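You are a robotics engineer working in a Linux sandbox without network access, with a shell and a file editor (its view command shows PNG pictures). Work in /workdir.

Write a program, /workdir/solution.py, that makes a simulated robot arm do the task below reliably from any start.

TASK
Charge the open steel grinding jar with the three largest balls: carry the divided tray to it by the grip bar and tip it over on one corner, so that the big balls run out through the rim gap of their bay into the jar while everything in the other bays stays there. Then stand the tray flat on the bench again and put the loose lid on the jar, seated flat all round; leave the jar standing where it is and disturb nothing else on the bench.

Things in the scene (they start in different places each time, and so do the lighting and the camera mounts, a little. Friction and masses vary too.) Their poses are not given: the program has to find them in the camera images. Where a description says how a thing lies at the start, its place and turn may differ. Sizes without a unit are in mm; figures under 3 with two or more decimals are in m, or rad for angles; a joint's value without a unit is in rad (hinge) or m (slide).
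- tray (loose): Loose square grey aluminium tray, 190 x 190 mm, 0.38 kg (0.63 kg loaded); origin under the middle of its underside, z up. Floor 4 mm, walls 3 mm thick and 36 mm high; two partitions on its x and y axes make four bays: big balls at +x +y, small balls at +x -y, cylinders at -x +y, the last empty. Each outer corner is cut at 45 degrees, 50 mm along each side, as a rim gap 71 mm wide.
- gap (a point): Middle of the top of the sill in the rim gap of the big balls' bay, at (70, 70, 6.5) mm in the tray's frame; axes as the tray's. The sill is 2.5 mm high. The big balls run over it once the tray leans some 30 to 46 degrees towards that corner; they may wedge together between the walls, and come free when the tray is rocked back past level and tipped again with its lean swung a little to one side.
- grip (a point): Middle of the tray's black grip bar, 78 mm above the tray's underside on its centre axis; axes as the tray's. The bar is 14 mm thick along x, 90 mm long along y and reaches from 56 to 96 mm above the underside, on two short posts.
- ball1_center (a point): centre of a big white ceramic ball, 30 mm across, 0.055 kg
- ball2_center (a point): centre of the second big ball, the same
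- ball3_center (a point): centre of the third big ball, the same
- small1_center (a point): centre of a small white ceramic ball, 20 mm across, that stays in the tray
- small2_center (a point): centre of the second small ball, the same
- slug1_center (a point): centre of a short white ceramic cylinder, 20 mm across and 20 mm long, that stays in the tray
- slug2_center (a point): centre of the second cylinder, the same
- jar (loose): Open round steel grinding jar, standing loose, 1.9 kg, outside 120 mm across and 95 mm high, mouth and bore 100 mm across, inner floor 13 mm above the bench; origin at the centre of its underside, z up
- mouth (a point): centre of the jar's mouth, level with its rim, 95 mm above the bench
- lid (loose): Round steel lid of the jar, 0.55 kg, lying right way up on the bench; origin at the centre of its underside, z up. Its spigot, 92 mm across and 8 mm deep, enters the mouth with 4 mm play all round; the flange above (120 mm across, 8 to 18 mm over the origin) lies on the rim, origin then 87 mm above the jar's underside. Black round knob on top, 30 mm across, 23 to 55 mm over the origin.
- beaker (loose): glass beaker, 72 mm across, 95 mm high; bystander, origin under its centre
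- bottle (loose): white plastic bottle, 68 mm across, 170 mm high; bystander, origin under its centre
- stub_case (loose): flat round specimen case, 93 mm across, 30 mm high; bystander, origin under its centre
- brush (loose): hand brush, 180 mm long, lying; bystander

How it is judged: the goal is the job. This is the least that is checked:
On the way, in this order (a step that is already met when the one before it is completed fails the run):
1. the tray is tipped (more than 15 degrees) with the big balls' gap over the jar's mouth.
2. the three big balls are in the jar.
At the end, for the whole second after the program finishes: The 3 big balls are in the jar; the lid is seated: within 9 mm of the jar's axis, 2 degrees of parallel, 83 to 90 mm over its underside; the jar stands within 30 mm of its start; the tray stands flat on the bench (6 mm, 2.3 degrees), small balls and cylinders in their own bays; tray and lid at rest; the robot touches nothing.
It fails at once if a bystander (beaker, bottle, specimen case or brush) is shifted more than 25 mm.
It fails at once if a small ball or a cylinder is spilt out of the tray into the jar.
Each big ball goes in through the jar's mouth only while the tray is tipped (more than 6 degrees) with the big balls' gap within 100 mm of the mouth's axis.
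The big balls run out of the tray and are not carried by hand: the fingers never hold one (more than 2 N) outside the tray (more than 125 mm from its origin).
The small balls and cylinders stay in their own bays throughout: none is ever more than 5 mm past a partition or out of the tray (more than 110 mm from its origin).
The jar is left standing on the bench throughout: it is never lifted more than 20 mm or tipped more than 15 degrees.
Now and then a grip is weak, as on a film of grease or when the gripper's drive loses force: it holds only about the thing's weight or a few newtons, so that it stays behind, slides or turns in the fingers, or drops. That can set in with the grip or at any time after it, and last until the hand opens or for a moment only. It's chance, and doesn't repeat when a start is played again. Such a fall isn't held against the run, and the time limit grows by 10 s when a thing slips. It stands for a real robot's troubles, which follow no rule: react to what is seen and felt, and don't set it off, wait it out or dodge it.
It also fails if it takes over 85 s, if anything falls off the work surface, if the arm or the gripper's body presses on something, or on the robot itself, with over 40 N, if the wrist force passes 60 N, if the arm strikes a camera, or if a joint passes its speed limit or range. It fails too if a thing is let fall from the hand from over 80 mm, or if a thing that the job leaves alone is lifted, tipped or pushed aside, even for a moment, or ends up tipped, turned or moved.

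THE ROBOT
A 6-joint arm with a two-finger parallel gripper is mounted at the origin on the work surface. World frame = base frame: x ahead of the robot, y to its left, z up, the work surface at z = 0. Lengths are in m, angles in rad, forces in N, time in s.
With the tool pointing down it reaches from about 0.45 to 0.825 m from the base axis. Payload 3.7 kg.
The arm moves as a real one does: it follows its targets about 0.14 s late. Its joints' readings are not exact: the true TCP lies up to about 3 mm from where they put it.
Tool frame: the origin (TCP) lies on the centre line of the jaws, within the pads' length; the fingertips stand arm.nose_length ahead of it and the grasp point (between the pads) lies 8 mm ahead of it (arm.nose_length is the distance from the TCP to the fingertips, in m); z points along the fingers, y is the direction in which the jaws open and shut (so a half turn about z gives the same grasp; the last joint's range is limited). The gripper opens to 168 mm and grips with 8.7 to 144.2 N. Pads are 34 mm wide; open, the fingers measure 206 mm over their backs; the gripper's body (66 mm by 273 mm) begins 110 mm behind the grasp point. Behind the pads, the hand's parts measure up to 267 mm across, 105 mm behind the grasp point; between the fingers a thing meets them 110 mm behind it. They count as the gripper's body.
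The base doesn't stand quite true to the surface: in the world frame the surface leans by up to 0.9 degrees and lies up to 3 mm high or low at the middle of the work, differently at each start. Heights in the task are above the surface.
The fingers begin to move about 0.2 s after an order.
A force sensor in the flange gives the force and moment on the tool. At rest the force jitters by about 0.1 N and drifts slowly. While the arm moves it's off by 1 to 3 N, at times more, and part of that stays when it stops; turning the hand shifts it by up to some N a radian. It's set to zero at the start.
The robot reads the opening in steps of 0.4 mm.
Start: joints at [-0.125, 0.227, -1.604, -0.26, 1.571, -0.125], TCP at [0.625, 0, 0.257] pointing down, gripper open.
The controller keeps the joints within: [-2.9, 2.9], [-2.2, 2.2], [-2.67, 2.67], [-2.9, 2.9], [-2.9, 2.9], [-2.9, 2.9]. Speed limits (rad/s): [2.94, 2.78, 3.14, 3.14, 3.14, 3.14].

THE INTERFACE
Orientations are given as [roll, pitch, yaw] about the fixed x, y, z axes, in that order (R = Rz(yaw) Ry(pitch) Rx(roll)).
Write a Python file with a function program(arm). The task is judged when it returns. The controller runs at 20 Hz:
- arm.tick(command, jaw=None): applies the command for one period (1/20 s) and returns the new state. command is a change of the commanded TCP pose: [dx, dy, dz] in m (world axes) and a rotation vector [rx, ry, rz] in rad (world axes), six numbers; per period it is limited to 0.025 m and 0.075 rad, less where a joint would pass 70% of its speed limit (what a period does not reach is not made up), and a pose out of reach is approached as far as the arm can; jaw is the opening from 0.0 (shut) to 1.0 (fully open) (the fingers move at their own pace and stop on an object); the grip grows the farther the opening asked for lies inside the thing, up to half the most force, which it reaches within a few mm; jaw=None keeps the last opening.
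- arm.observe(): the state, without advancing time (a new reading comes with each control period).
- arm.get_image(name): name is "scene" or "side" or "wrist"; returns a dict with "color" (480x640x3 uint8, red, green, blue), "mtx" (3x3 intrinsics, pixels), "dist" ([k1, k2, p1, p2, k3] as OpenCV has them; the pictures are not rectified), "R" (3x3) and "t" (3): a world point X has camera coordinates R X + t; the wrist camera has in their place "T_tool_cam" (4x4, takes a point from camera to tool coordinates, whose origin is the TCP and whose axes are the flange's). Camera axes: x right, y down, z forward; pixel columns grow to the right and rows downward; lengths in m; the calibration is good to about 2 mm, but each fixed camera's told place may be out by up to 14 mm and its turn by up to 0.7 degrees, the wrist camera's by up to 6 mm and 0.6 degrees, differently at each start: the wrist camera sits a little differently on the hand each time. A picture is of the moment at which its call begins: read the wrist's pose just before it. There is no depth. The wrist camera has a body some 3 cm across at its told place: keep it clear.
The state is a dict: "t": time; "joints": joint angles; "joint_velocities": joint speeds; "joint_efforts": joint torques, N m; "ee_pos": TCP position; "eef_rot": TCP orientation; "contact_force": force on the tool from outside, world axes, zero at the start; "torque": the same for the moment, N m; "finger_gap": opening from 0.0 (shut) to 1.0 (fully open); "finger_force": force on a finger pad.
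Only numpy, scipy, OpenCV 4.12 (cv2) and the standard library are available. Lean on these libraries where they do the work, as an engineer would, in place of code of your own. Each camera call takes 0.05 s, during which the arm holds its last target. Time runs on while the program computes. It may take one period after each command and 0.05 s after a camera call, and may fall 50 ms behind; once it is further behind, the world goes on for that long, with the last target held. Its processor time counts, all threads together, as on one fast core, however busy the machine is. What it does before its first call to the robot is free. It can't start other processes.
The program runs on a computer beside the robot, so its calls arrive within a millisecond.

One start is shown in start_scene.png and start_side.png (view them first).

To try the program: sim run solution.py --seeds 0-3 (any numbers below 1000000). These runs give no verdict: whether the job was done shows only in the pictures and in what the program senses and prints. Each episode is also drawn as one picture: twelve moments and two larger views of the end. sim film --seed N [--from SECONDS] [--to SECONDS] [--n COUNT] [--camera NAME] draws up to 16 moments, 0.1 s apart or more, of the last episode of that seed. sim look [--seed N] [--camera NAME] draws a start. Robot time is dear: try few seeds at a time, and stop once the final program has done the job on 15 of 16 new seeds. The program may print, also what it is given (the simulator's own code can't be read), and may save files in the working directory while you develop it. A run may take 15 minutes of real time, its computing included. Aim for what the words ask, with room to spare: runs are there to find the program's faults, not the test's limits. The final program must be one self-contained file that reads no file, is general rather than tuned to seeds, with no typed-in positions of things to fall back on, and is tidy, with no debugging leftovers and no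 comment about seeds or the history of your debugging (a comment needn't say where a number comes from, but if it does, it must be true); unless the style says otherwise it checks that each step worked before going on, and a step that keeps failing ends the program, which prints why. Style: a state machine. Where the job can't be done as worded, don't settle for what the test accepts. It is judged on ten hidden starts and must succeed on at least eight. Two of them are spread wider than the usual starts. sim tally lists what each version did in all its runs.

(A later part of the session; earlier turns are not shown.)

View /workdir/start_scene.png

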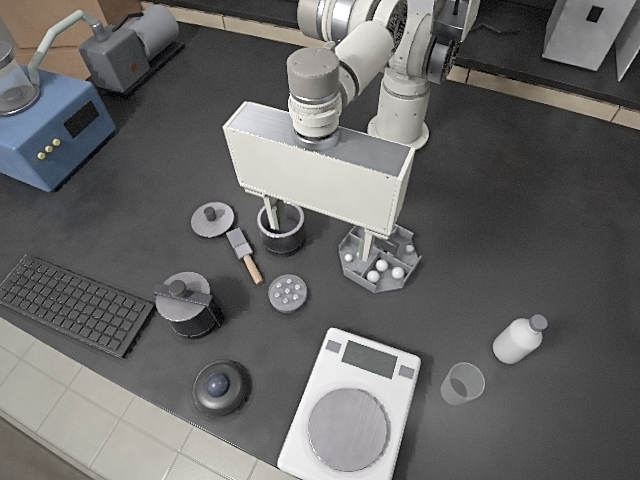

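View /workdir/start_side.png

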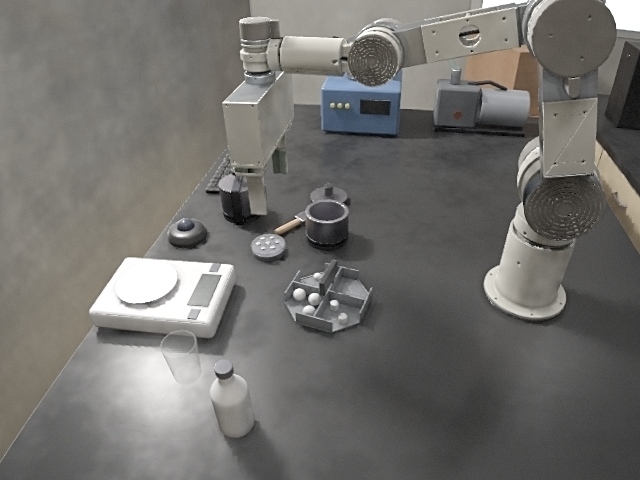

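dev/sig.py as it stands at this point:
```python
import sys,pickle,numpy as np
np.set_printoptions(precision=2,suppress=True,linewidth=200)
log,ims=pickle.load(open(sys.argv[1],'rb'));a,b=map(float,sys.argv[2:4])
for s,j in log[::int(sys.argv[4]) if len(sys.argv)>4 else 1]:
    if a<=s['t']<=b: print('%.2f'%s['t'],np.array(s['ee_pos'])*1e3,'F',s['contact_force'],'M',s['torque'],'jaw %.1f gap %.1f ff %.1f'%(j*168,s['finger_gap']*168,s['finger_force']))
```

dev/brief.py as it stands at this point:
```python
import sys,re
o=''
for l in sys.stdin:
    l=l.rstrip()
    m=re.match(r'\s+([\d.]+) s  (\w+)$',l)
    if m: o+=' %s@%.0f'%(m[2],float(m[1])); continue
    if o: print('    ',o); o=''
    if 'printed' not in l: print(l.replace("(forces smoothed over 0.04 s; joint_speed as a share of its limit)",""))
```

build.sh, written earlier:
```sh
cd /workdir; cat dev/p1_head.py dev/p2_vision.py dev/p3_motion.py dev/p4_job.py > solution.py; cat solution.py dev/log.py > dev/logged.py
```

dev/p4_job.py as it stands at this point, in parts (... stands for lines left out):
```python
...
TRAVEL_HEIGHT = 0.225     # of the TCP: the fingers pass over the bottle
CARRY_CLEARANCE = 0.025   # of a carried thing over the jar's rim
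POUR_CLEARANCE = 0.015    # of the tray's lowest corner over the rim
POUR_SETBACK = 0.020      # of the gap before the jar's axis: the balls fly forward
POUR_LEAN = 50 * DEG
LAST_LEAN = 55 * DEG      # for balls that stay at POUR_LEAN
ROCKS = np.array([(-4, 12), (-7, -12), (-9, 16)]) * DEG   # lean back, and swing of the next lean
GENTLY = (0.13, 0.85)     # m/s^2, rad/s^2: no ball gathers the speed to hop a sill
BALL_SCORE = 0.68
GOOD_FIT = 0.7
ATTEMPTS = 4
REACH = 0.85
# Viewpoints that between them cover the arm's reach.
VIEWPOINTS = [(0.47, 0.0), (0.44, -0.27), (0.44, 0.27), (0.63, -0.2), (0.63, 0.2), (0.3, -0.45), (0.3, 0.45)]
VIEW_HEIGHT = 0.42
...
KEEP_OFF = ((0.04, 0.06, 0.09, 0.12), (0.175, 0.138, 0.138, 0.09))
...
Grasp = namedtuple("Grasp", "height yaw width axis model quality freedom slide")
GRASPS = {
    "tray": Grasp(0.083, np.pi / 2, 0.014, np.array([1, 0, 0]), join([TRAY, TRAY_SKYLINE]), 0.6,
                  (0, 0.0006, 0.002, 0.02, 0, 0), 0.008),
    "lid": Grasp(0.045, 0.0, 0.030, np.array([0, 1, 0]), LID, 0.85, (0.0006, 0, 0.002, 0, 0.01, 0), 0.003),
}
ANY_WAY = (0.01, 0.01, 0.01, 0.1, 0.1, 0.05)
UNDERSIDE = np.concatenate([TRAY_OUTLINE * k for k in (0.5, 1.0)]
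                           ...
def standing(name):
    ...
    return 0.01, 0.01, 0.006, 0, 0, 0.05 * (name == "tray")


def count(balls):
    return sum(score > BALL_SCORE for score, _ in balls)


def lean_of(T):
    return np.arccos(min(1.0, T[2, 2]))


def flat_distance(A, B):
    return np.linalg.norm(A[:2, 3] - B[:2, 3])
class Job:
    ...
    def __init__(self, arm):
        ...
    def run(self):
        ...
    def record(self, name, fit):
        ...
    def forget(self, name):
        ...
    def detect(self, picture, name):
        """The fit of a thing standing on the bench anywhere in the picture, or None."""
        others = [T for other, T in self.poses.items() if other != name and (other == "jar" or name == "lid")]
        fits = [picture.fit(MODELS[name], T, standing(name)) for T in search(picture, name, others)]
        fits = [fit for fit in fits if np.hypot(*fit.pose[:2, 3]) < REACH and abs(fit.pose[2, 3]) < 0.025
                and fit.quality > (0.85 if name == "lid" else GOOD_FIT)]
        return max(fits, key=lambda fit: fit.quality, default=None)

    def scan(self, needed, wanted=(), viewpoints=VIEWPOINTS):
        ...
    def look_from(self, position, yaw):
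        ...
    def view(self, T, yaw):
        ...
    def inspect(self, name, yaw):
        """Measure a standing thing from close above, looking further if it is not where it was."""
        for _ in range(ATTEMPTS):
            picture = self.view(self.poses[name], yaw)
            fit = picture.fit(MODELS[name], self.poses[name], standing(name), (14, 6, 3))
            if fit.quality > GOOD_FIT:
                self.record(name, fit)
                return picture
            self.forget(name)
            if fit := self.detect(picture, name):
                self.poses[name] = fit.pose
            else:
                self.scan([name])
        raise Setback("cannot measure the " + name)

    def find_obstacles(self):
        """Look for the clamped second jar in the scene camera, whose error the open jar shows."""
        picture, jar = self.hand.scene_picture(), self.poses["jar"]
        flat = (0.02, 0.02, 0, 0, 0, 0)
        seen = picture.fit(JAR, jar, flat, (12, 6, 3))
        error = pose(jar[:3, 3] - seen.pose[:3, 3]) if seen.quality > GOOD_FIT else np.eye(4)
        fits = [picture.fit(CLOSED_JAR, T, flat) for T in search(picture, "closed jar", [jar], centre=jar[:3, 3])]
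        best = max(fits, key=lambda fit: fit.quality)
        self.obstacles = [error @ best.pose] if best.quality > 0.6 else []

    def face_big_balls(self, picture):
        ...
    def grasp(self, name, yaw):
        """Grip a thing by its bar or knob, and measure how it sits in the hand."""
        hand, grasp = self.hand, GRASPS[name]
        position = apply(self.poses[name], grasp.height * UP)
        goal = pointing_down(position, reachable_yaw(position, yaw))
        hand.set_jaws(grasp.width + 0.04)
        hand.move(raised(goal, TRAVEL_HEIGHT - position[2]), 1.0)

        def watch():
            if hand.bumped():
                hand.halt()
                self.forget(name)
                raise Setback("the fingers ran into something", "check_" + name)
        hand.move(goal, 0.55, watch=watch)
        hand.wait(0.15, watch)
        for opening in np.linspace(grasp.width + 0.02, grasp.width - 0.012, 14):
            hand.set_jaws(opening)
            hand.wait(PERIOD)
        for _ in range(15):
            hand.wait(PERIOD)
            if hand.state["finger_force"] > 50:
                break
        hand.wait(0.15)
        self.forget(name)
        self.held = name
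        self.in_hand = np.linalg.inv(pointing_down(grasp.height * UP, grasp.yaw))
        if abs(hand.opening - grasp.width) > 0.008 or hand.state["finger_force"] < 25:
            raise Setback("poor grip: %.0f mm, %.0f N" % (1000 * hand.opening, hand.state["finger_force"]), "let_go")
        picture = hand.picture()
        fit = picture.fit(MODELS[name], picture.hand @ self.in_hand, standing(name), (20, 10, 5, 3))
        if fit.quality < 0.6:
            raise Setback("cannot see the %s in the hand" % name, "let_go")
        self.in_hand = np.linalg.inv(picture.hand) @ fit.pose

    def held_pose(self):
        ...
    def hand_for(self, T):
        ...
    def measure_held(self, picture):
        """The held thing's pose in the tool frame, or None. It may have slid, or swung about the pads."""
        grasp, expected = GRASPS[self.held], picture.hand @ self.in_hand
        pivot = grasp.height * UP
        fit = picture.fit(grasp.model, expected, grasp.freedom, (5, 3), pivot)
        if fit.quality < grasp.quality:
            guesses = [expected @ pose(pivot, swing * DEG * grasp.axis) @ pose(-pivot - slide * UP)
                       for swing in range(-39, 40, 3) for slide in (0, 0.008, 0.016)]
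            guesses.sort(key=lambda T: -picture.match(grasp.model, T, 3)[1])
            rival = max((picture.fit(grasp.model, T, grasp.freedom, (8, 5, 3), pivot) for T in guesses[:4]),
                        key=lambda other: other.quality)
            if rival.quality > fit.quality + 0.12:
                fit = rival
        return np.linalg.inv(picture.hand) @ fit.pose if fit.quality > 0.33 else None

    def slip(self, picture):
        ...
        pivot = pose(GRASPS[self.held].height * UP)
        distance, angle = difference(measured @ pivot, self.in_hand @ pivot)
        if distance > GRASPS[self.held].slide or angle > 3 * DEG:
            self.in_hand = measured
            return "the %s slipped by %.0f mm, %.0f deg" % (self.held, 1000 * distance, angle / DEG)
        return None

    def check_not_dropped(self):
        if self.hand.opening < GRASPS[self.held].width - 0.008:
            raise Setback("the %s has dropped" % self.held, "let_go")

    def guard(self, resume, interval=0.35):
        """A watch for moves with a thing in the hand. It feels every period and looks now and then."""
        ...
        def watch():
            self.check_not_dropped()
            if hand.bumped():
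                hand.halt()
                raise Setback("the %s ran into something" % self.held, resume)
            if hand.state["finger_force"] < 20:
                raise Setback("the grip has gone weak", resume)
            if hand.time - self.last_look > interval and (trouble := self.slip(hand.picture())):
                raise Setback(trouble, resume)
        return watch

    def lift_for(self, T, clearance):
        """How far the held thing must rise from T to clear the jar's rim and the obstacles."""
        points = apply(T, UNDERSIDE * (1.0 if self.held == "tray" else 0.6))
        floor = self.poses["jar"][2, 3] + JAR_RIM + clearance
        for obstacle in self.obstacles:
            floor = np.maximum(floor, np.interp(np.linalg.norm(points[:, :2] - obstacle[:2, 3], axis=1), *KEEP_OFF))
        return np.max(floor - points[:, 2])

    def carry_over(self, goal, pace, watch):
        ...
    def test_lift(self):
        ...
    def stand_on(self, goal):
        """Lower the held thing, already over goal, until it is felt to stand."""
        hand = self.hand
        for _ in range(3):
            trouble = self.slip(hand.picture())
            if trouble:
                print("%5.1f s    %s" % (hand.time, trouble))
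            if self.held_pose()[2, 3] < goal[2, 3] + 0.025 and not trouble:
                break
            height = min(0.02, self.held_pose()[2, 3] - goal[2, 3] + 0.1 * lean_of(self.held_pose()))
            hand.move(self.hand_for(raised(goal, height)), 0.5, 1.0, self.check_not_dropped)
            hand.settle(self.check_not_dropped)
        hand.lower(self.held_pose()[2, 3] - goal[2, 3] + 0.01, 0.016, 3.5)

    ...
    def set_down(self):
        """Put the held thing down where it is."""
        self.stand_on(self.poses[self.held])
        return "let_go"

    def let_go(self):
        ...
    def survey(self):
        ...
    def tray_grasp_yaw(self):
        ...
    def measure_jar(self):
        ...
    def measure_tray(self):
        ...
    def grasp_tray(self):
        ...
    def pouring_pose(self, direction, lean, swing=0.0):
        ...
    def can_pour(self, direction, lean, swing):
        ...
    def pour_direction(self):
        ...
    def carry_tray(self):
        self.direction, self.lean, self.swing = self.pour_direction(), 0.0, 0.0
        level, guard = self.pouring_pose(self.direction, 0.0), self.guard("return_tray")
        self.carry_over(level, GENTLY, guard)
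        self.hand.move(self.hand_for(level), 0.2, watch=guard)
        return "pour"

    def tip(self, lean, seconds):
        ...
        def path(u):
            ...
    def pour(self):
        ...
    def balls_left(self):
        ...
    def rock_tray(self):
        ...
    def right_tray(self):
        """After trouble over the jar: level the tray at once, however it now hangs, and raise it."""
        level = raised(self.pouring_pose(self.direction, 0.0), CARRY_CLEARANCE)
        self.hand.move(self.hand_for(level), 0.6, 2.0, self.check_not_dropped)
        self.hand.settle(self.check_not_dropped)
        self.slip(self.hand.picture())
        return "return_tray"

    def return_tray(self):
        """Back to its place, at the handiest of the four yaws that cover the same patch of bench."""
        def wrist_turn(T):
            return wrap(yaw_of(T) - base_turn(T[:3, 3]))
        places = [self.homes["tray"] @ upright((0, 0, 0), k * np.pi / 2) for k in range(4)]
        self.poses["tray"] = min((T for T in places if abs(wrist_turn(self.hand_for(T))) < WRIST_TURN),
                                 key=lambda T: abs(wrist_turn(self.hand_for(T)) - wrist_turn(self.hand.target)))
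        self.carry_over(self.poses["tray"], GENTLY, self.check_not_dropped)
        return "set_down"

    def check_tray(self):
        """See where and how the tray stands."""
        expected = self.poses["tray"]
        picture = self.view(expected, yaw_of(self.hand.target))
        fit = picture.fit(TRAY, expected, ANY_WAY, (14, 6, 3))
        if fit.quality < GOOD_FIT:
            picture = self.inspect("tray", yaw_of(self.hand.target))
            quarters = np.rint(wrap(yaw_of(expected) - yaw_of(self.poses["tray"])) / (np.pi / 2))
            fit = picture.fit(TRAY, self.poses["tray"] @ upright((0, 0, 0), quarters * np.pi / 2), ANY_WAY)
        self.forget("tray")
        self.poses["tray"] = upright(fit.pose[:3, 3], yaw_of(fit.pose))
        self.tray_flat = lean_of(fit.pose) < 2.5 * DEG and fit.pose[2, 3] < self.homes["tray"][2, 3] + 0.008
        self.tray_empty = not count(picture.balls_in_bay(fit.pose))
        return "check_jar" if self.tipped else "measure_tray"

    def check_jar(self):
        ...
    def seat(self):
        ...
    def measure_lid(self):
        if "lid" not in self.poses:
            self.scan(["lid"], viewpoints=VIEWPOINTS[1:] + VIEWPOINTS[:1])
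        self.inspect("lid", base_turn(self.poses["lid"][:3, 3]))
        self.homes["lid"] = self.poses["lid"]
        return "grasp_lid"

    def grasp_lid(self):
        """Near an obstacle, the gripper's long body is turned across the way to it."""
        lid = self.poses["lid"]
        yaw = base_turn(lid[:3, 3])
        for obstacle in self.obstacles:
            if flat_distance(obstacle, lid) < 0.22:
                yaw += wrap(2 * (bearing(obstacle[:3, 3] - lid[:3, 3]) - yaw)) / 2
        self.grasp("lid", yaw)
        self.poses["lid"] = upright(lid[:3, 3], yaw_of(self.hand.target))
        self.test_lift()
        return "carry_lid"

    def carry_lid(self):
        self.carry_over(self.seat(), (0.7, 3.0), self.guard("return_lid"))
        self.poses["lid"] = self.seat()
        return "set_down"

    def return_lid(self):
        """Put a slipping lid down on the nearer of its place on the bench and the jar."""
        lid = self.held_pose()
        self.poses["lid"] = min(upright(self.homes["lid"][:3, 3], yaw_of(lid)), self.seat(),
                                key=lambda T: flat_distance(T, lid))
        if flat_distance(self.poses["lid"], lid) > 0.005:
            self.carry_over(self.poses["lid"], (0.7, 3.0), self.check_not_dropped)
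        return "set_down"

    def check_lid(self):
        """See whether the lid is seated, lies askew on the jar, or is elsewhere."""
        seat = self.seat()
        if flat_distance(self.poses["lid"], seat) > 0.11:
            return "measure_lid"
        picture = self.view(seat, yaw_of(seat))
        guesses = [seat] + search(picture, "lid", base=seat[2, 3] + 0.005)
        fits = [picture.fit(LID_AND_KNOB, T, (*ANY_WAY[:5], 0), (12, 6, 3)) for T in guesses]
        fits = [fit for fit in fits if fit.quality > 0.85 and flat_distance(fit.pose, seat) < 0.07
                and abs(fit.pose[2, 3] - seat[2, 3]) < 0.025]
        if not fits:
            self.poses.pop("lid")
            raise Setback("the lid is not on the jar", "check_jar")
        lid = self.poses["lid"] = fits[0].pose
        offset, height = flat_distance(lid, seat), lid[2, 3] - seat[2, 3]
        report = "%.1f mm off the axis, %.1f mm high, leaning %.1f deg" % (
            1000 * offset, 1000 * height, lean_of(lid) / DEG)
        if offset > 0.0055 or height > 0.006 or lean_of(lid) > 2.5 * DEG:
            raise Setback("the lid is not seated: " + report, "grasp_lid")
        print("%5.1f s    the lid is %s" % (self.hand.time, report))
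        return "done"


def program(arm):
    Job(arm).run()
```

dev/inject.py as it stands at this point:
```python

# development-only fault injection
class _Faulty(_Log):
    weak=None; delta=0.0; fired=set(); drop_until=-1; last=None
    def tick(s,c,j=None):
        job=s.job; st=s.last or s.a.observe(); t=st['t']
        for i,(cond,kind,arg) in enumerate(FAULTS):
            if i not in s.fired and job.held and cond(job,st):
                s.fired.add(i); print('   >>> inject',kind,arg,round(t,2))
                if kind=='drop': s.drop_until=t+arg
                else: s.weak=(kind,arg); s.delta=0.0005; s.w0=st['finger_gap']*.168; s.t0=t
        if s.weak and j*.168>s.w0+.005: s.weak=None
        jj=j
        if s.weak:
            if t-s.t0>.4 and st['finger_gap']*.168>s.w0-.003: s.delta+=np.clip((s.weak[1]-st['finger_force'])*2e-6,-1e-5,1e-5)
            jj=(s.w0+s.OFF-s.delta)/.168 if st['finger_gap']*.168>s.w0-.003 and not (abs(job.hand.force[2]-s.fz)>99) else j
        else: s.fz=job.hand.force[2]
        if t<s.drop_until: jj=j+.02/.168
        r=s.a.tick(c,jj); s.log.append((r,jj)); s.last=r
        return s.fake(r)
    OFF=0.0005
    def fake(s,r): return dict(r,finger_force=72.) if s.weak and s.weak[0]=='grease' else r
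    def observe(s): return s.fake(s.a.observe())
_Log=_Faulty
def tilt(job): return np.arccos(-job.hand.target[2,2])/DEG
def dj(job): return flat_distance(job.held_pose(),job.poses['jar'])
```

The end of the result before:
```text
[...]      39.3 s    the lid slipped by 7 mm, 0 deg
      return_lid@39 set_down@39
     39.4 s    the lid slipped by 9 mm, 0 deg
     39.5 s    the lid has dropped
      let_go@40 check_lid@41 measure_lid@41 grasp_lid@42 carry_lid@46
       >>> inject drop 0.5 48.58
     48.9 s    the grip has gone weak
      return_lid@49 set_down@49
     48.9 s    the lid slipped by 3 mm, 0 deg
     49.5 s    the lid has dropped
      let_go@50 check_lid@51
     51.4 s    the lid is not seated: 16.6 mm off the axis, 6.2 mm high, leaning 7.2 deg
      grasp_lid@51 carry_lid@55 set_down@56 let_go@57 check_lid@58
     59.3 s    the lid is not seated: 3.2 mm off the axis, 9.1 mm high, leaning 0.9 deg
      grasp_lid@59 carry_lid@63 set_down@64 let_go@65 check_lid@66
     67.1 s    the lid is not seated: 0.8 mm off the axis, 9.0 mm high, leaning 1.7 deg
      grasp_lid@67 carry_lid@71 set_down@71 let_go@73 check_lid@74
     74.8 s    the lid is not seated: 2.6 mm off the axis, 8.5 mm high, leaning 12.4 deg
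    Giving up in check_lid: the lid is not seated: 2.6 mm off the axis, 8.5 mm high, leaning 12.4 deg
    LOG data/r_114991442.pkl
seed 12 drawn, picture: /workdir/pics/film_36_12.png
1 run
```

```bash
cd /workdir; python3 dev/show.py data/r_112703706.pkl 67 80 >/dev/null; cp m0.png m1.png; python3 dev/show.py data/r_114991442.pkl 48 76; python3 dev/sig.py data/r_114991442.pkl 17.8 30 12;python3 dev/sig.py data/r_114991442.pkl 37.8 40.4 2; python3 dev/sig.py data/r_114991442.pkl 54 58 2
```

View /workdir/m1.png

View /workdir/m0.png

```text
48.2 tilt 0.2 q 1.00 [ 0.08 -0.05 46.91] [0.  0.1 0. ] [] F [-2.02  1.26 -4.3 ] 72.1
48.6 tilt 0.2 q 0.93 [ 0.11 -0.05 46.87] [-0.    0.09  0.  ] [] F [-1.39  2.03 -5.16] 72.1
48.9 tilt 0.2 q 0.84 [-0.02 -0.05 50.59] [ 0.   -0.04  0.  ] [] F [-0.73  1.24  0.84] 0.0
54.2 tilt 0.1 q 0.68 [ 0.72  0.   34.44] [ 0.    0.61 -0.  ] [] F [-1.59  0.59  2.88] 68.5
55.3 tilt 0.1 q 0.72 [-0.32  2.21 40.59] [ 0.   -0.07 -0.  ] [] F [-0.81  0.7  -6.5 ] 68.1
55.7 tilt 0.2 q 0.72 [-0.32  2.21 40.59] [ 0.   -0.06  0.  ] [] F [-0.43  2.07 -4.16] 68.1
56.0 tilt 0.1 q 0.72 [-0.23  2.21 40.77] [-0.   -0.04 -0.  ] [] F [-0.62 -0.04 -4.34] 68.1
56.7 tilt 0.0 q 0.72 [-0.19  2.21 41.12] [ 0.   -0.01 -0.  ] [] F [-0.97  0.96 -4.48] 68.1
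62.8 tilt 0.1 q 0.97 [ 0.26  0.18 46.51] [-0.    0.18  0.  ] [] F [-0.61  0.01 -5.23] 72.0
63.1 tilt 0.1 q 0.94 [ 0.25  0.18 46.52] [ 0.    0.19 -0.  ] [] F [-0.32  0.51 -6.28] 72.0
63.5 tilt 0.2 q 0.93 [ 0.25  0.18 46.46] [0.   0.14 0.  ] [] F [-0.34 -0.36 -4.41] 72.0
63.5 tilt 0.2 q 0.93 [ 0.31  0.18 46.62] [ 0.    0.21 -0.  ] [] F [-0.15 -0.06 -4.44] 72.0
64.2 tilt 0.0 q 0.91 [ 0.25  0.18 46.54] [0.  0.2 0. ] [] F [-0.04  0.08 -4.49] 72.0
69.8 tilt 0.1 q 0.80 [ 0.47  0.   44.9 ] [0.   0.36 0.  ] [] F [-1.66 -0.08  1.37] 71.9
70.6 tilt 0.1 q 0.72 [ 0.25  0.54 48.7 ] [ 0.   -0.16  0.  ] [] F [-0.94  0.01 -5.88] 72.1
71.0 tilt 0.0 q 0.71 [ 0.24  0.54 48.32] [ 0.   -0.19 -0.  ] [] F [-0.23  0.55 -5.43] 72.1
71.3 tilt 0.2 q 0.75 [ 0.26  0.54 48.73] [-0.   -0.15 -0.  ] [] F [-0.33  0.51 -5.37] 72.1
18.02 [641.45 101.52 212.92] F [ 0.13  2.63 -6.49] M [-0.72  0.03  0.06] jaw 13.6 gap 13.6 ff 71.9
18.73 [641.05  82.44 227.  ] F [-0.33  3.63 -5.04] M [-1.58 -0.    0.07] jaw 13.7 gap 14.0 ff 13.4
19.43 [641.23  57.05 238.94] F [ 0.77  3.1  -3.06] M [-2.32  0.04  0.07] jaw 13.8 gap 14.0 ff 9.3
20.12 [641.07  33.1  243.06] F [-0.6   2.17 -3.52] M [-3.05  0.03  0.07] jaw 13.9 gap 14.0 ff 7.1
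20.82 [641.12  20.64 243.58] F [-0.03  1.43 -3.86] M [-3.36  0.02  0.04] jaw 13.9 gap 14.0 ff 6.2
21.57 [641.26  22.32 243.42] F [-0.93  0.79 -3.7 ] M [-3.25  0.05  0.06] jaw 13.9 gap 14.0 ff 5.9
22.27 [641.12  54.66 239.91] F [-0.72  4.06 -3.6 ] M [-2.24  0.02  0.05] jaw 14.0 gap 14.0 ff 4.6
22.93 [641.65  90.39 223.38] F [ 0.15  1.92 -3.24] M [-1.21 -0.03  0.03] jaw 13.9 gap 14.0 ff 3.8
23.62 [641.5  113.36 200.85] F [ 0.25  1.39 -4.79] M [-0.22 -0.04  0.06] jaw 13.9 gap 14.0 ff 3.7
24.27 [642.41 115.23 208.44] F [-0.3   1.46 -3.45] M [-0.07 -0.04  0.07] jaw 13.9 gap 14.0 ff 4.7
24.88 [633.27 122.58 207.69] F [ 0.    1.7  -3.99] M [-0.08 -0.02  0.04] jaw 13.9 gap 14.0 ff 4.9
25.48 [594.65 155.39 207.9 ] F [-0.22  0.99 -3.45] M [-0.06 -0.02  0.04] jaw 13.9 gap 14.0 ff 5.0
26.07 [541.88 199.98 207.91] F [ 0.07  2.36 -5.23] M [-0.04  0.04  0.07] jaw 13.9 gap 14.0 ff 5.0
26.68 [508.2  228.32 207.78] F [ 0.43  2.16 -3.98] M [-0.01  0.04  0.05] jaw 13.9 gap 14.0 ff 5.0
27.32 [503.54 232.66 207.03] F [ 0.5   1.66 -2.99] M [-0.08  0.03  0.07] jaw 13.9 gap 14.0 ff 5.0
27.93 [502.47 232.45 127.06] F [-1.65  0.39 -4.35] M [-0.05 -0.04  0.06] jaw 13.9 gap 14.0 ff 5.0
28.57 [503.33 232.71 104.47] F [-0.62  1.42 -3.97] M [-0.06  0.01  0.06] jaw 13.9 gap 14.0 ff 5.0
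29.18 [502.99 232.68  94.8 ] F [-0.57  1.46 -3.4 ] M [-0.06 -0.04  0.07] jaw 13.9 gap 14.0 ff 5.0
29.77 [503.86 232.93  87.73] F [1.3  2.18 2.48] M [ 0.05 -0.39  0.06] jaw 54.0 gap 14.0 ff 5.9
37.83 [ 514.11 -334.92   50.97] F [-0.1   0.96  0.53] M [-0.03 -0.02  0.05] jaw 25.4 gap 36.6 ff 0.0
37.92 [ 514.09 -334.9    50.91] F [-0.38  1.23  0.37] M [-0.03 -0.02  0.04] jaw 20.5 gap 31.6 ff 0.0
38.02 [ 514.03 -334.96   50.9 ] F [-0.52  1.58  0.99] M [0.05 0.04 0.05] jaw 18.0 gap 29.1 ff 72.1
38.12 [ 514.03 -334.96   50.9 ] F [-0.33  1.81  1.26] M [0.07 0.03 0.06] jaw 18.0 gap 29.1 ff 72.1
38.27 [ 514.03 -334.96   50.9 ] F [-0.86  1.57  0.88] M [0.07 0.03 0.05] jaw 18.0 gap 29.1 ff 72.1
38.38 [ 514.03 -334.98   50.9 ] F [0.44 2.33 1.32] M [ 0.23 -0.13  0.05] jaw 18.0 gap 29.1 ff 72.1
38.48 [ 513.36 -334.53   50.95] F [-0.3   1.1  -4.81] M [-0.09 -0.1   0.05] jaw 18.0 gap 29.1 ff 72.1
38.58 [ 512.39 -333.8    53.33] F [-1.2   1.32 -5.47] M [-0.04  0.04  0.05] jaw 18.0 gap 29.1 ff 72.1
38.67 [ 512.92 -334.26   59.18] F [-0.86  1.54 -4.5 ] M [-0.06  0.01  0.05] jaw 18.0 gap 29.1 ff 72.1
38.77 [ 514.06 -335.22   64.78] F [-0.48  0.82 -4.29] M [-0.1  -0.05  0.07] jaw 18.0 gap 29.1 ff 72.1
38.88 [ 514.29 -335.41   66.59] F [-0.48  0.8  -3.93] M [-0.06 -0.05  0.04] jaw 18.0 gap 29.1 ff 72.1
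38.98 [ 513.98 -335.15   66.27] F [-0.4  1.1 -4.7] M [-0.04 -0.01  0.05] jaw 18.0 gap 29.1 ff 72.1
39.12 [ 513.83 -335.02   65.92] F [-0.22  1.22 -4.62] M [-0.06 -0.04  0.06] jaw 18.0 gap 29.1 ff 72.1
39.23 [ 513.65 -334.88   65.76] F [-0.47  0.96 -4.6 ] M [-0.07 -0.03  0.05] jaw 18.0 gap 29.1 ff 45.1
39.33 [ 513.18 -334.47   66.88] F [-0.04  0.69 -5.08] M [-0.05 -0.02  0.04] jaw 18.0 gap 29.1 ff 43.9
39.52 [ 515.15 -336.08   77.4 ] F [-0.55  1.98  0.98] M [-0.11 -0.07  0.09] jaw 70.0 gap 19.4 ff 0.0
39.62 [ 514.92 -335.89   77.53] F [-0.18  1.59  0.11] M [-0.07  0.01  0.07] jaw 70.0 gap 18.3 ff 0.0
39.73 [ 514.67 -335.68   76.96] F [-0.49  1.54  0.08] M [-0.07 -0.    0.06] jaw 70.0 gap 21.5 ff 0.0
39.83 [ 514.5  -335.53   76.44] F [-0.11  1.65  0.09] M [-0.05 -0.01  0.06] jaw 70.0 gap 34.8 ff 0.0
39.92 [ 514.35 -335.4    76.13] F [-0.62  1.65 -0.24] M [-0.06 -0.01  0.06] jaw 70.0 gap 50.3 ff 0.0
40.02 [ 514.16 -335.24   75.89] F [0.03 1.64 0.18] M [-0.05 -0.01  0.06] jaw 70.0 gap 65.3 ff 0.0
40.12 [ 513.99 -335.1    75.7 ] F [-0.72  1.34  0.43] M [-0.07 -0.04  0.05] jaw 70.0 gap 69.3 ff 0.0
40.23 [ 512.69 -333.99   75.58] F [-0.98  1.78 -1.38] M [-0.07 -0.04  0.06] jaw 70.0 gap 70.0 ff 0.0
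40.33 [ 511.14 -332.67   83.21] F [-0.64  1.36 -4.5 ] M [-0.04  0.01  0.04] jaw 70.0 gap 70.0 ff 0.0
54.08 [644.38  16.88 140.22] F [-1.6   0.78  2.73] M [-0.07  0.33  0.03] jaw 18.0 gap 29.8 ff 68.5
54.17 [644.39  16.88 140.23] F [-1.59  0.59  2.88] M [-0.07  0.32  0.04] jaw 18.0 gap 29.8 ff 68.5
54.33 [644.38  16.88 140.22] F [-1.63  0.56  2.93] M [-0.06  0.33  0.03] jaw 18.0 gap 29.8 ff 68.5
54.42 [644.28  16.89 140.19] F [1.39 0.75 3.45] M [-0.11 -0.58  0.08] jaw 18.0 gap 29.8 ff 68.5
54.52 [643.14  17.   140.92] F [ 0.05  0.4  -4.27] M [ 0.   -0.21  0.03] jaw 18.0 gap 29.8 ff 68.1
54.62 [642.58  17.05 144.74] F [-0.79 -0.23 -6.24] M [-0.02  0.02  0.03] jaw 18.0 gap 29.8 ff 68.1
54.73 [643.82  16.94 151.06] F [-0.5  -0.63 -5.3 ] M [-0.03 -0.07  0.04] jaw 18.0 gap 29.8 ff 68.1
54.83 [644.57  16.86 154.96] F [-0.66 -0.41 -4.34] M [-0.02 -0.05  0.03] jaw 18.0 gap 29.8 ff 68.1
54.92 [644.33  16.88 155.29] F [-0.74  0.48 -6.41] M [-0.05  0.03  0.02] jaw 18.0 gap 29.8 ff 68.1
55.12 [644.15  16.9  155.15] F [-0.8   0.65 -6.03] M [-0.03  0.01  0.03] jaw 18.0 gap 29.8 ff 68.1
55.23 [644.15  16.9  155.24] F [-0.16  0.29 -5.71] M [-0.04 -0.04  0.02] jaw 18.0 gap 29.8 ff 68.1
55.33 [643.71  17.01 155.87] F [-0.81  0.7  -6.5 ] M [-0.01 -0.02  0.03] jaw 18.0 gap 29.8 ff 68.1
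55.48 [644.46  16.96 160.99] F [-0.26  0.14 -4.35] M [-0.02 -0.06  0.02] jaw 18.0 gap 29.8 ff 68.1
55.58 [644.63  16.96 162.71] F [-0.26  0.15 -4.49] M [-0.01 -0.05  0.03] jaw 18.0 gap 29.8 ff 68.1
55.67 [644.46  16.49 162.76] F [-0.62  2.12 -5.58] M [ 0.18 -0.    0.03] jaw 18.0 gap 29.8 ff 68.1
55.83 [643.81   8.61 162.7 ] F [-1.36  0.81 -5.34] M [-0.13 -0.05  0.04] jaw 18.0 gap 29.8 ff 68.1
55.92 [643.     2.79 162.45] F [-0.1  -0.27 -6.01] M [-0.09  0.01  0.03] jaw 18.0 gap 29.8 ff 68.1
56.08 [642.56  -2.79 162.52] F [-0.35 -0.07 -4.56] M [-0.19 -0.01  0.03] jaw 18.0 gap 29.8 ff 68.1
56.17 [642.66  -3.11 162.51] F [-0.36  0.91 -4.92] M [-0.08  0.01  0.03] jaw 18.0 gap 29.8 ff 68.1
56.27 [643.26  -3.18 161.28] F [ 0.06  0.8  -3.55] M [-0.01 -0.04  0.02] jaw 18.0 gap 29.8 ff 68.1
56.38 [642.96  -3.2  155.86] F [-0.28  0.08 -4.33] M [ 0.01 -0.06  0.02] jaw 18.0 gap 29.8 ff 68.1
56.48 [641.85  -2.96 149.84] F [-0.97  1.01 -6.19] M [-0.   -0.02  0.03] jaw 18.0 gap 29.8 ff 68.1
56.58 [641.78  -2.84 148.21] F [-0.8   0.61 -4.82] M [-0.   -0.03  0.04] jaw 18.0 gap 29.8 ff 68.1
56.67 [642.17  -2.82 148.55] F [-0.97  0.96 -4.48] M [-0.02 -0.07  0.05] jaw 18.0 gap 29.8 ff 68.1
56.83 [642.46  -2.83 149.  ] F [-1.35  0.54 -4.34] M [ 0.   -0.05  0.05] jaw 18.0 gap 29.8 ff 68.1
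56.92 [643.    -2.9  149.22] F [-0.71  0.5  -4.05] M [-0.02 -0.08  0.04] jaw 18.0 gap 29.8 ff 68.1
57.02 [642.96  -2.9  147.84] F [-0.68  0.63 -3.64] M [-0.01 -0.06  0.04] jaw 18.0 gap 29.8 ff 68.1
57.12 [642.63  -2.85 145.53] F [-0.98  1.1  -4.37] M [-0.   -0.05  0.04] jaw 18.0 gap 29.8 ff 68.1
57.23 [642.55  -2.84 143.56] F [-2.12  1.16 -2.22] M [0.14 0.07 0.06] jaw 18.0 gap 29.8 ff 68.1
57.33 [643.41  -2.89 143.02] F [-3.42  1.5   8.55] M [0.36 0.56 0.06] jaw 18.0 gap 29.8 ff 68.1
57.42 [643.59  -2.86 143.12] F [-2.34  0.9   2.5 ] M [0.1  0.26 0.04] jaw 70.0 gap 29.8 ff 68.1
57.52 [643.35  -2.82 143.27] F [-0.2   0.43 -1.04] M [ 0.09 -0.26  0.03] jaw 70.0 gap 29.8 ff 68.1
57.62 [643.2   -2.89 143.41] F [-0.66  0.74  0.49] M [ 0.01 -0.03  0.03] jaw 70.0 gap 39.5 ff 0.0
57.73 [643.14  -2.88 143.56] F [-0.51  0.27  0.62] M [ 0.   -0.01  0.03] jaw 70.0 gap 54.2 ff 0.0
57.83 [643.08  -2.88 143.62] F [-0.42  0.18  0.73] M [ 0.   -0.02  0.02] jaw 70.0 gap 67.1 ff 0.0
57.92 [642.74  -2.84 143.92] F [-0.64  0.39 -0.49] M [-0.01 -0.02  0.02] jaw 70.0 gap 69.6 ff 0.0
```

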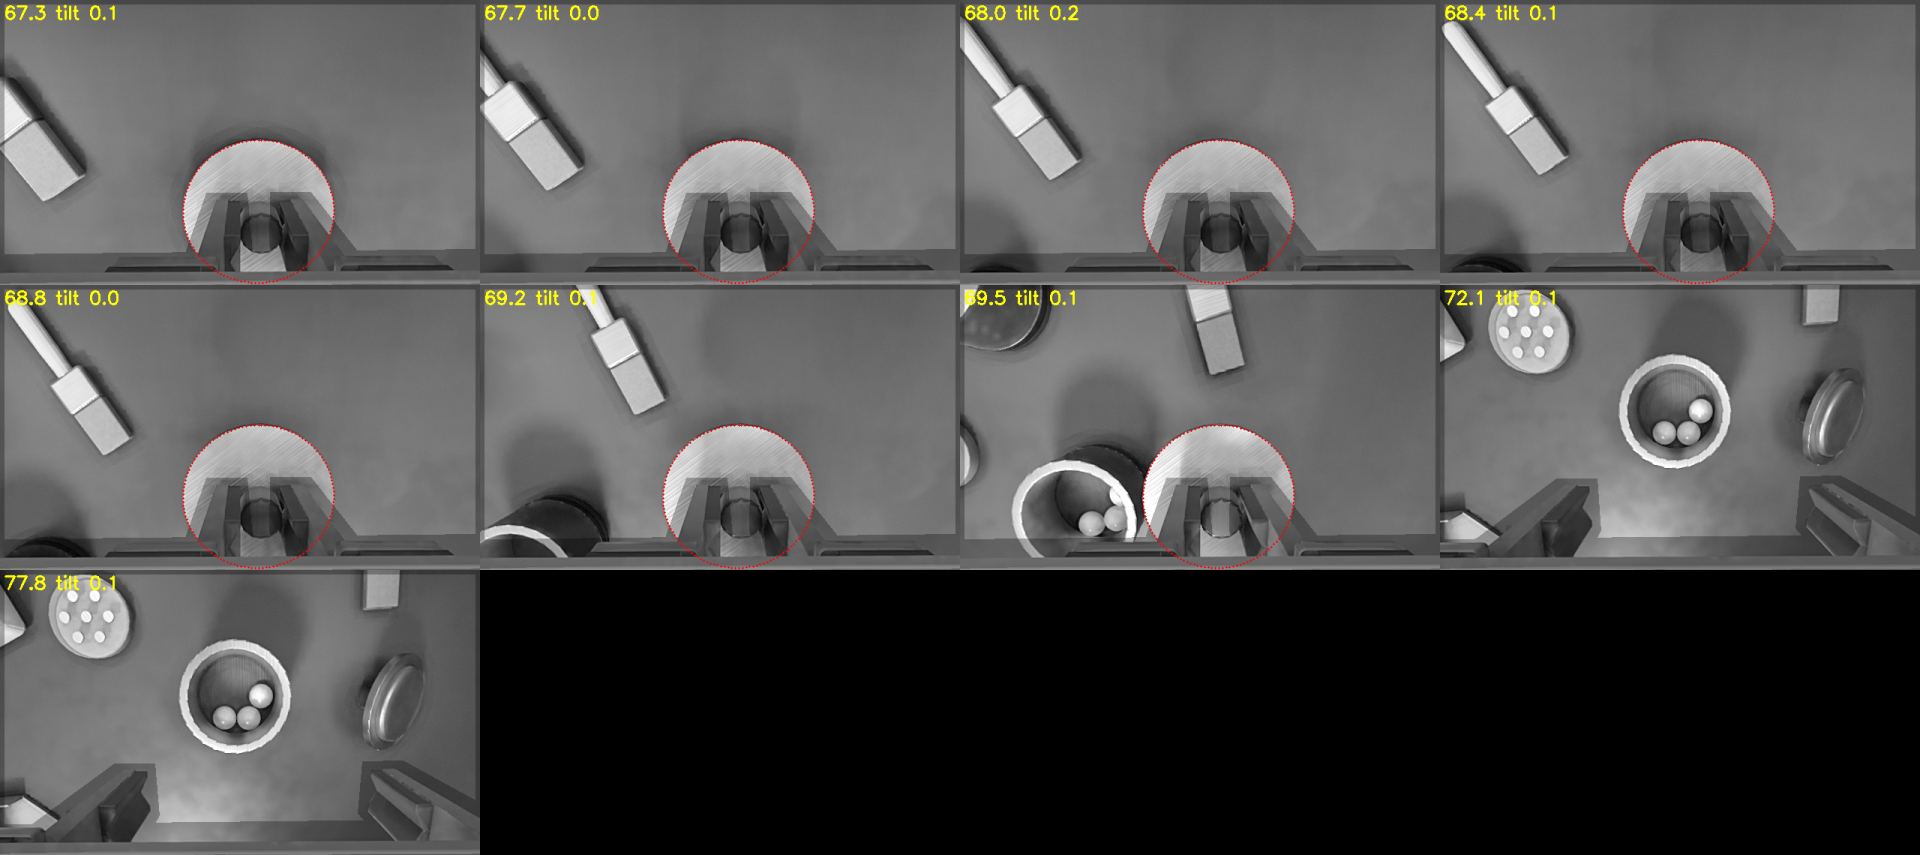

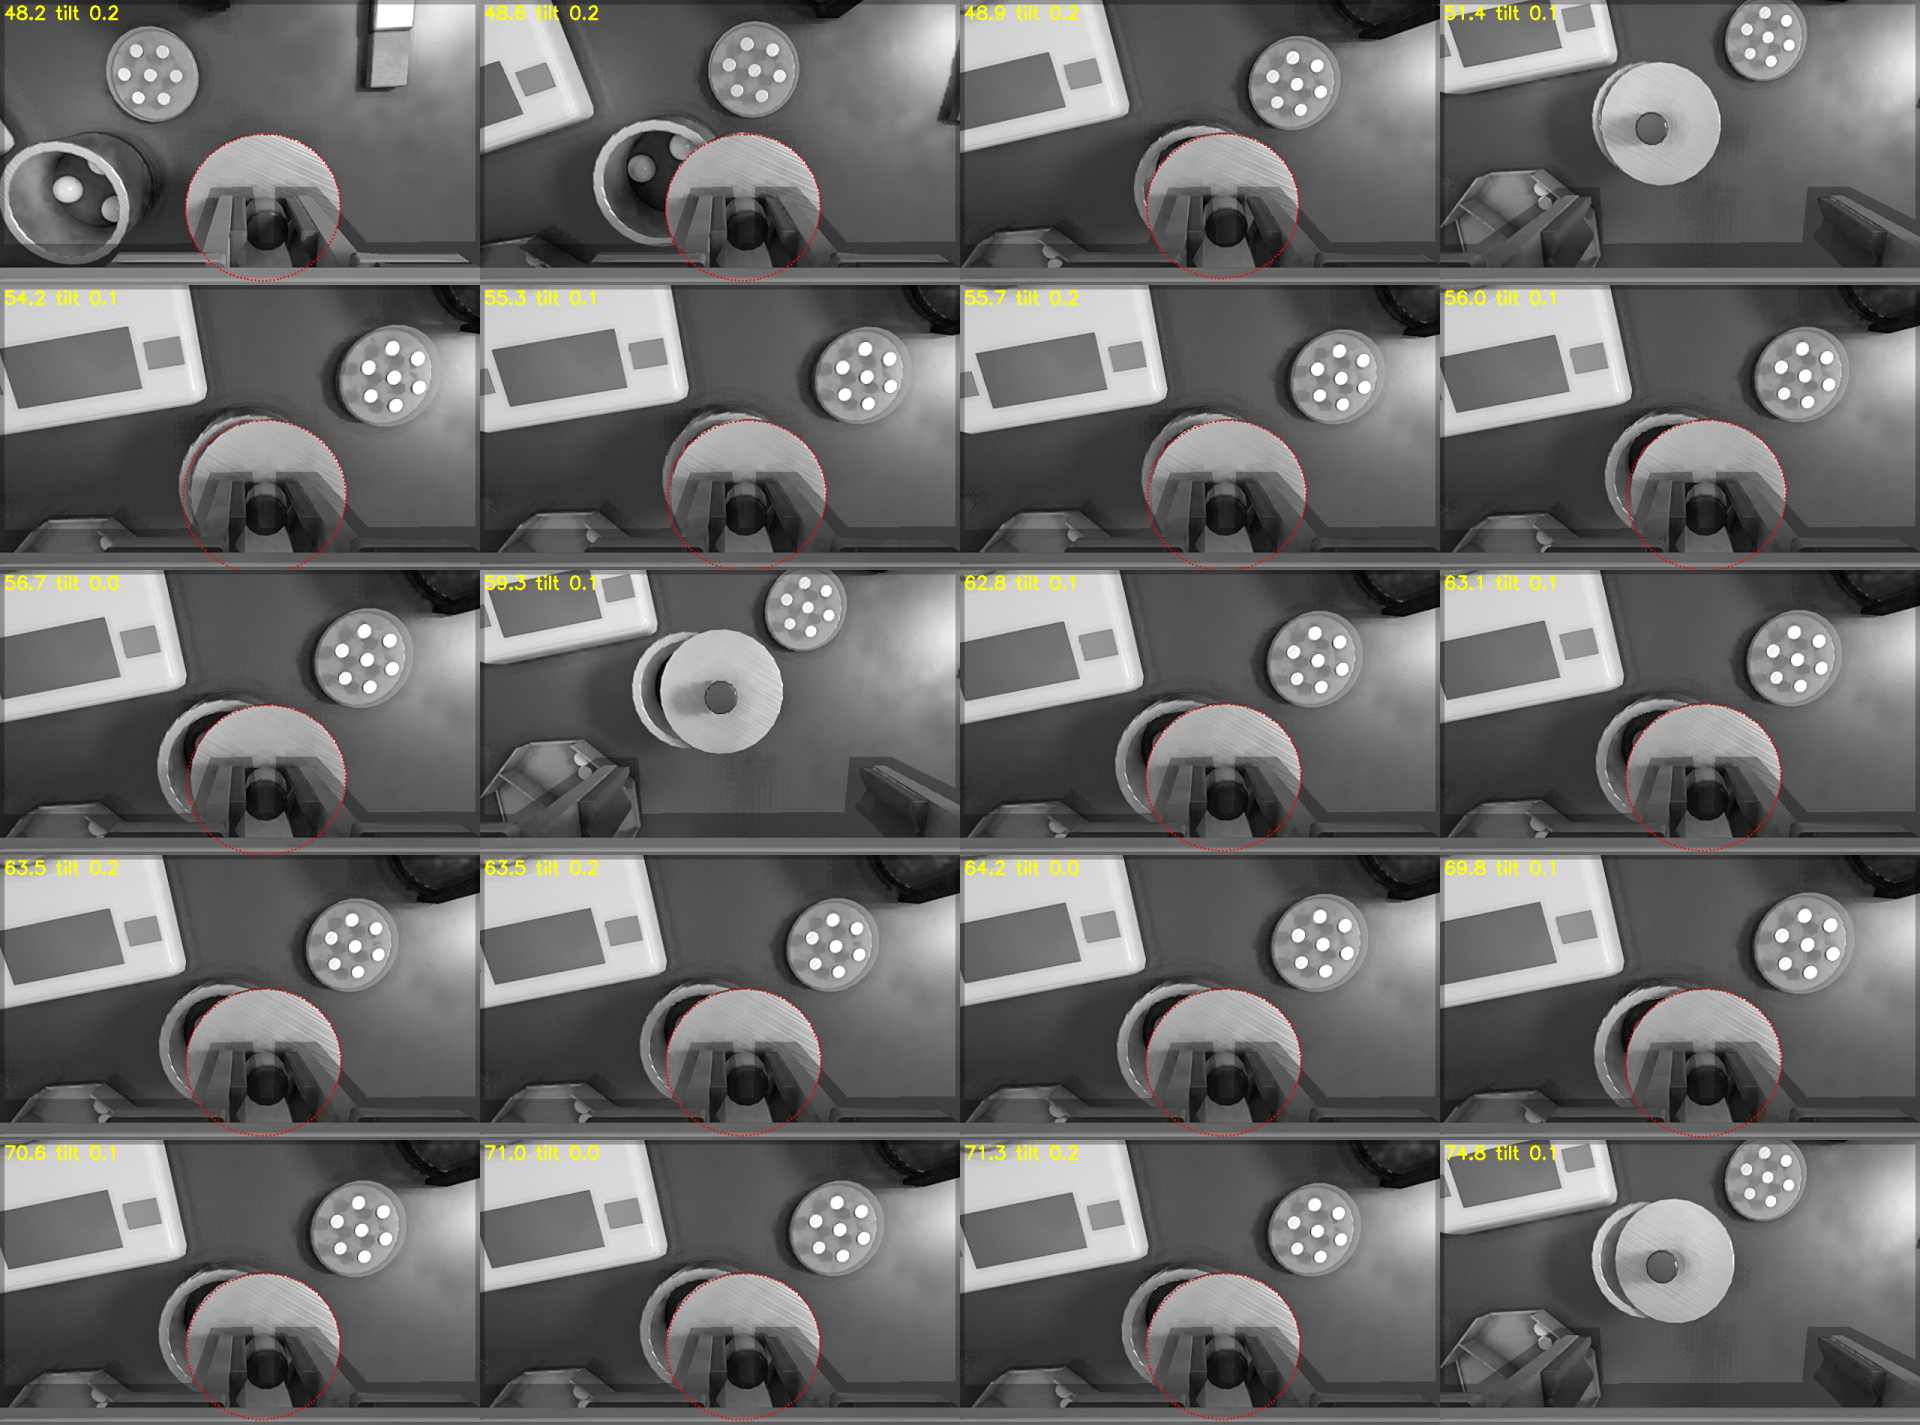

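```bash
cd /workdir; python3 - <<'E'
s=open('dev/p4_job.py').read()
s=s.replace('''        position = apply(self.poses[name], grasp.height * UP)
        goal = pointing_down(position, reachable_yaw(position, yaw))
        hand.set_jaws(grasp.width + 0.04)
        hand.move(raised(goal, TRAVEL_HEIGHT - position[2]), 1.0)
''','''        thing = self.poses[name]
        goal = thing @ pointing_down(grasp.height * UP, reachable_yaw(thing[:3, 3], yaw) - yaw_of(thing))
        hand.set_jaws(grasp.width + 0.04)
        hand.move(goal @ pose(min(-0.05, goal[2, 3] - TRAVEL_HEIGHT) * UP), 1.0)
''')
s=s.replace('''        fit = picture.fit(MODELS[name], picture.hand @ self.in_hand, standing(name), (20, 10, 5, 3))
''','''        fit = best_of(picture.fit(MODELS[name], picture.hand @ self.in_hand, standing(name), reaches)
                      for reaches in ((6, 3), (20, 10, 5, 3)))
''')
s=s.replace('''def lean_of(T):''','''def best_of(fits):
    return max(fits, key=lambda fit: fit.quality, default=None)


def lean_of(T):''')
s=s.replace("return max(fits, key=lambda fit: fit.quality, default=None)\n\n    def scan","return best_of(fits)\n\n    def scan")
s=s.replace("best = max(fits, key=lambda fit: fit.quality)","best = best_of(fits)")
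s=s.replace('''max((picture.fit(grasp.model, T, grasp.freedom, (8, 5, 3), pivot) for T in guesses[:4]),
                        key=lambda other: other.quality)''','''best_of(picture.fit(grasp.model, T, grasp.freedom, (8, 5, 3), pivot) for T in guesses[:4])''')
a=s.index("    def check_not_dropped");b=s.index("    def lift_for")
s=s[:a]+'''    def abort(self, reason, resume):
        """Stop at once, so that a falling thing drags nothing along."""
        self.hand.halt()
        raise Setback(reason, resume)

    def check_not_dropped(self):
        if self.hand.opening < GRASPS[self.held].width - 0.008:
            self.abort("the %s has dropped" % self.held, "let_go")

    def feel(self, resume):
        """A watch for moves with a thing in the hand: is it still there, and does it move freely?"""
        def watch():
            self.check_not_dropped()
            if self.hand.bumped():
                self.abort("the %s ran into something" % self.held, resume)
        return watch

    def guard(self, resume, interval=0.35):
        """A watch that also minds the grip's force, and now and then looks for slips."""
        hand, feel = self.hand, self.feel(resume)

        def watch():
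            feel()
            if hand.state["finger_force"] < 20:
                self.abort("the grip has gone weak", resume)
            if hand.time - self.last_look > interval and (trouble := self.slip(hand.picture())):
                self.abort(trouble, resume)
        return watch

'''+s[b:]
s=s.replace('''                hand.halt()
                self.forget(name)
                raise Setback("the fingers ran into something", "check_" + name)''','''                self.forget(name)
                self.abort("the fingers ran into something", "check_" + name)''')
s=s.replace("self.carry_over(self.poses[\"tray\"], GENTLY, self.check_not_dropped)","self.carry_over(self.poses[\"tray\"], GENTLY, self.feel(\"right_tray\"))")
s=s.replace('''        """After trouble over the jar: level the tray at once, however it now hangs, and raise it."""
        level = raised(self.pouring_pose(self.direction, 0.0), CARRY_CLEARANCE)
''','''        """After trouble on the way: level the tray where it is, however it now hangs, and raise it."""
        self.slip(self.hand.picture())
        tray = self.held_pose()
        level = upright(tray[:3, 3], yaw_of(tray))
        level = raised(level, max(0.0, self.lift_for(level, CARRY_CLEARANCE)))
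''')
s=s.replace('level, guard = self.pouring_pose(self.direction, 0.0), self.guard("return_tray")','level, guard = self.pouring_pose(self.direction, 0.0), self.guard("right_tray")')
s=s.replace("        self.poses[\"tray\"] = upright(fit.pose[:3, 3], yaw_of(fit.pose))\n        self.tray_flat = lean_of(fit.pose) < 2.5 * DEG and fit.pose[2, 3] < self.homes[\"tray\"][2, 3] + 0.008\n",
"        self.tray_flat = lean_of(fit.pose) < 2.5 * DEG and fit.pose[2, 3] < self.homes[\"tray\"][2, 3] + 0.008\n        self.poses[\"tray\"] = upright(fit.pose[:3, 3], yaw_of(fit.pose)) if self.tray_flat else fit.pose\n")
a=s.index("    def grasp_lid");b=s.index("def program")
s=s[:a]+'''    def grasp_lid(self):
        """Near an obstacle, the gripper's long body is turned across the way to it."""
        lid = self.poses["lid"]
        yaw = base_turn(lid[:3, 3])
        for obstacle in self.obstacles:
            if flat_distance(obstacle, lid) < 0.22:
                yaw += wrap(2 * (bearing(obstacle[:3, 3] - lid[:3, 3]) - yaw)) / 2
        self.grasp("lid", yaw)
        self.test_lift()
        return "sight_jar" if flat_distance(lid, self.poses["jar"]) < 0.11 else "carry_lid"

    def sight_jar(self):
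        """A lid that lay askew may have moved the jar: hold it aside and measure the jar again."""
        hand, seat = self.hand, self.seat()
        aside = min((seat @ pose((-0.04, y, 0)) for y in (-0.14, 0.14)),
                    key=lambda T: flat_distance(T, self.homes["lid"]))
        self.carry_over(aside, BRISKLY, self.guard("return_lid"))
        hand.settle(self.check_not_dropped)
        picture = hand.picture()
        fit = best_of(picture.fit(JAR, T, (0.01, 0.01, 0, 0, 0, 0))
                      for T in search(picture, "jar", base=self.poses["jar"][2, 3]))
        if fit.quality < GOOD_FIT:
            raise Setback("cannot see the jar", "return_lid")
        self.forget("jar")
        self.poses["jar"], self.jar_picture = fit.pose, picture
        return "carry_lid"

    def carry_lid(self):
        seat = self.seat()
        self.carry_over(seat, BRISKLY, self.guard("return_lid"))
        self.poses["lid"] = seat
        return "set_down"

    def return_lid(self):
        """Put a slipping lid down on the nearer of its place on the bench and the jar."""
        self.hand.wait(0.2, self.check_not_dropped)
        self.slip(self.hand.picture())
        lid = self.held_pose()
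        place = min(upright(self.homes["lid"][:3, 3], yaw_of(lid)), self.seat(), key=lambda T: flat_distance(T, lid))
        if flat_distance(place, lid) > 0.005:
            self.carry_over(place, BRISKLY, self.feel("return_lid"))
        self.poses["lid"] = place
        return "set_down"

    def check_lid(self):
        """See whether the lid is seated, lies askew on the jar, or is elsewhere."""
        seat = self.seat()
        if flat_distance(self.poses["lid"], seat) > 0.2:
            return "measure_lid"
        picture = self.view(seat, yaw_of(seat))
        if best_of(picture.fit(JAR, T, standing("jar")) for T in search(picture, "jar")).quality > 0.85:
            raise Setback("the jar is still open", "check_jar")
        lid = best_of(picture.fit(LID_AND_KNOB, T, (*ANY_WAY[:5], 0), (12, 6, 3))
                      for T in [seat] + search(picture, "lid", base=seat[2, 3] + 0.005))
        offset, height, lean = flat_distance(lid.pose, seat), lid.pose[2, 3] - seat[2, 3], lean_of(lid.pose)
        if lid.quality < GOOD_FIT or offset > 0.09 or abs(height) > 0.03:
            raise Setback("cannot make out the lid on the jar", "check_lid")
        report = "%.1f mm off the axis, %.1f mm high, leaning %.1f deg" % (1000 * offset, 1000 * height, lean / DEG)
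        if height > 0.004 or lean > 2.5 * DEG:
            self.poses["lid"] = lid.pose
            raise Setback("the lid is not seated: " + report, "grasp_lid")
        print("%5.1f s    the lid is %s" % (self.hand.time, report))
        return "done"


'''+s[b:]
s=s.replace("BALL_SCORE =","BRISKLY = (0.7, 3.0)\nBALL_SCORE =")
s=s.replace('''        self.stand_on(self.poses[self.held])''','''        place = self.poses[self.held]
        self.stand_on(upright(place[:3, 3], yaw_of(self.held_pose())))''')
s=s.replace("height = min(0.02, self.held_pose()[2, 3] - goal[2, 3] + 0.1 * lean_of(self.held_pose()))","height = min(0.02, self.held_pose()[2, 3] - goal[2, 3] + 0.1 * lean_of(self.held_pose()))")
open('dev/p4_job.py','w').write(s)
s=open('dev/inject.py').read()
s=s.replace("s.drop_until=t+arg","s.drop_until=t+arg; s.wd=st['finger_gap']*.168").replace("jj=j+.02/.168","jj=max(j,(s.wd+.001)/.168)")
open('dev/inject.py','w').write(s)
E
sh dev/build.sh
mk(){ cat dev/logged.py dev/inject.py > dev/f_$1.py; cat >> dev/f_$1.py; }
mk a <<'E'
FAULTS=[(lambda j,s:j.held=='tray' and j.held_pose()[2,3]>.1 and dj(j)<.24,'drop',.6),(lambda j,s:j.held=='lid' and j.held_pose()[2,3]>.1 and dj(j)<.03,'drop',.6)]
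E
mk b <<'E'
FAULTS=[(lambda j,s:j.held=='tray' and tilt(j)>15,'drop',.6)]
E
sim run dev/f_a.py --seeds 10 | python3 dev/brief.py; sim run dev/f_b.py --seeds 12 | python3 dev/brief.py
```

```text
seed 10: ran (69.28 s, 0.92 s of it while the program computed)
  peaks : {'wrist_N': 9.65, 'joint_speed': 0.47}
      survey@0 measure_jar@1 measure_tray@4 grasp_tray@6 carry_tray@10
       >>> inject drop 0.6 13.37
     13.7 s    the grip has gone weak
      right_tray@14
     14.4 s    the tray has dropped
      let_go@14 check_tray@15 measure_tray@16 grasp_tray@17 carry_tray@20 pour@25 return_tray@34 set_down@38 let_go@41 check_tray@42 check_jar@43 measure_lid@45 grasp_lid@47 carry_lid@51
       >>> inject drop 0.6 53.57
     53.9 s    the grip has gone weak
      return_lid@54
     54.4 s    the lid ran into something
      return_lid@54
     54.5 s    the lid has dropped
      let_go@54 check_lid@56
     56.4 s    the lid is not seated: 9.6 mm off the axis, 5.0 mm high, leaning 5.2 deg
      grasp_lid@56 sight_jar@60 carry_lid@62 set_down@64 let_go@66 check_lid@67
     67.8 s    the lid is 0.1 mm off the axis, 0.1 mm high, leaning 1.0 deg
    Done: three big balls are in the jar, the tray stands flat and the lid is seated.
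    LOG data/r_112703706.pkl
seed 10 drawn, picture: /workdir/pics/film_37_10.png
1 run
seed 12: ran (66.99 s, 0.64 s of it while the program computed)
  peaks : {'wrist_N': 17.24, 'joint_speed': 0.6}
      survey@0 measure_jar@1 measure_tray@4 grasp_tray@5 carry_tray@9 pour@15
       >>> inject drop 0.6 18.27
     18.6 s    the grip has gone weak
      right_tray@19
     19.2 s    the tray has dropped
      let_go@19 check_tray@20 check_jar@22
     23.6 s    0 big balls are in the jar, and more in the tray
      measure_tray@24 grasp_tray@26 carry_tray@29 pour@34 return_tray@42 set_down@46 let_go@49 check_tray@50 check_jar@51 measure_lid@52 grasp_lid@54 carry_lid@58 set_down@61 let_go@64 check_lid@65
     65.5 s    the lid is 0.9 mm off the axis, 1.4 mm high, leaning 0.6 deg
    Done: three big balls are in the jar, the tray stands flat and the lid is seated.
    LOG data/r_114991442.pkl
seed 12 drawn, picture: /workdir/pics/film_38_12.png
1 run
```

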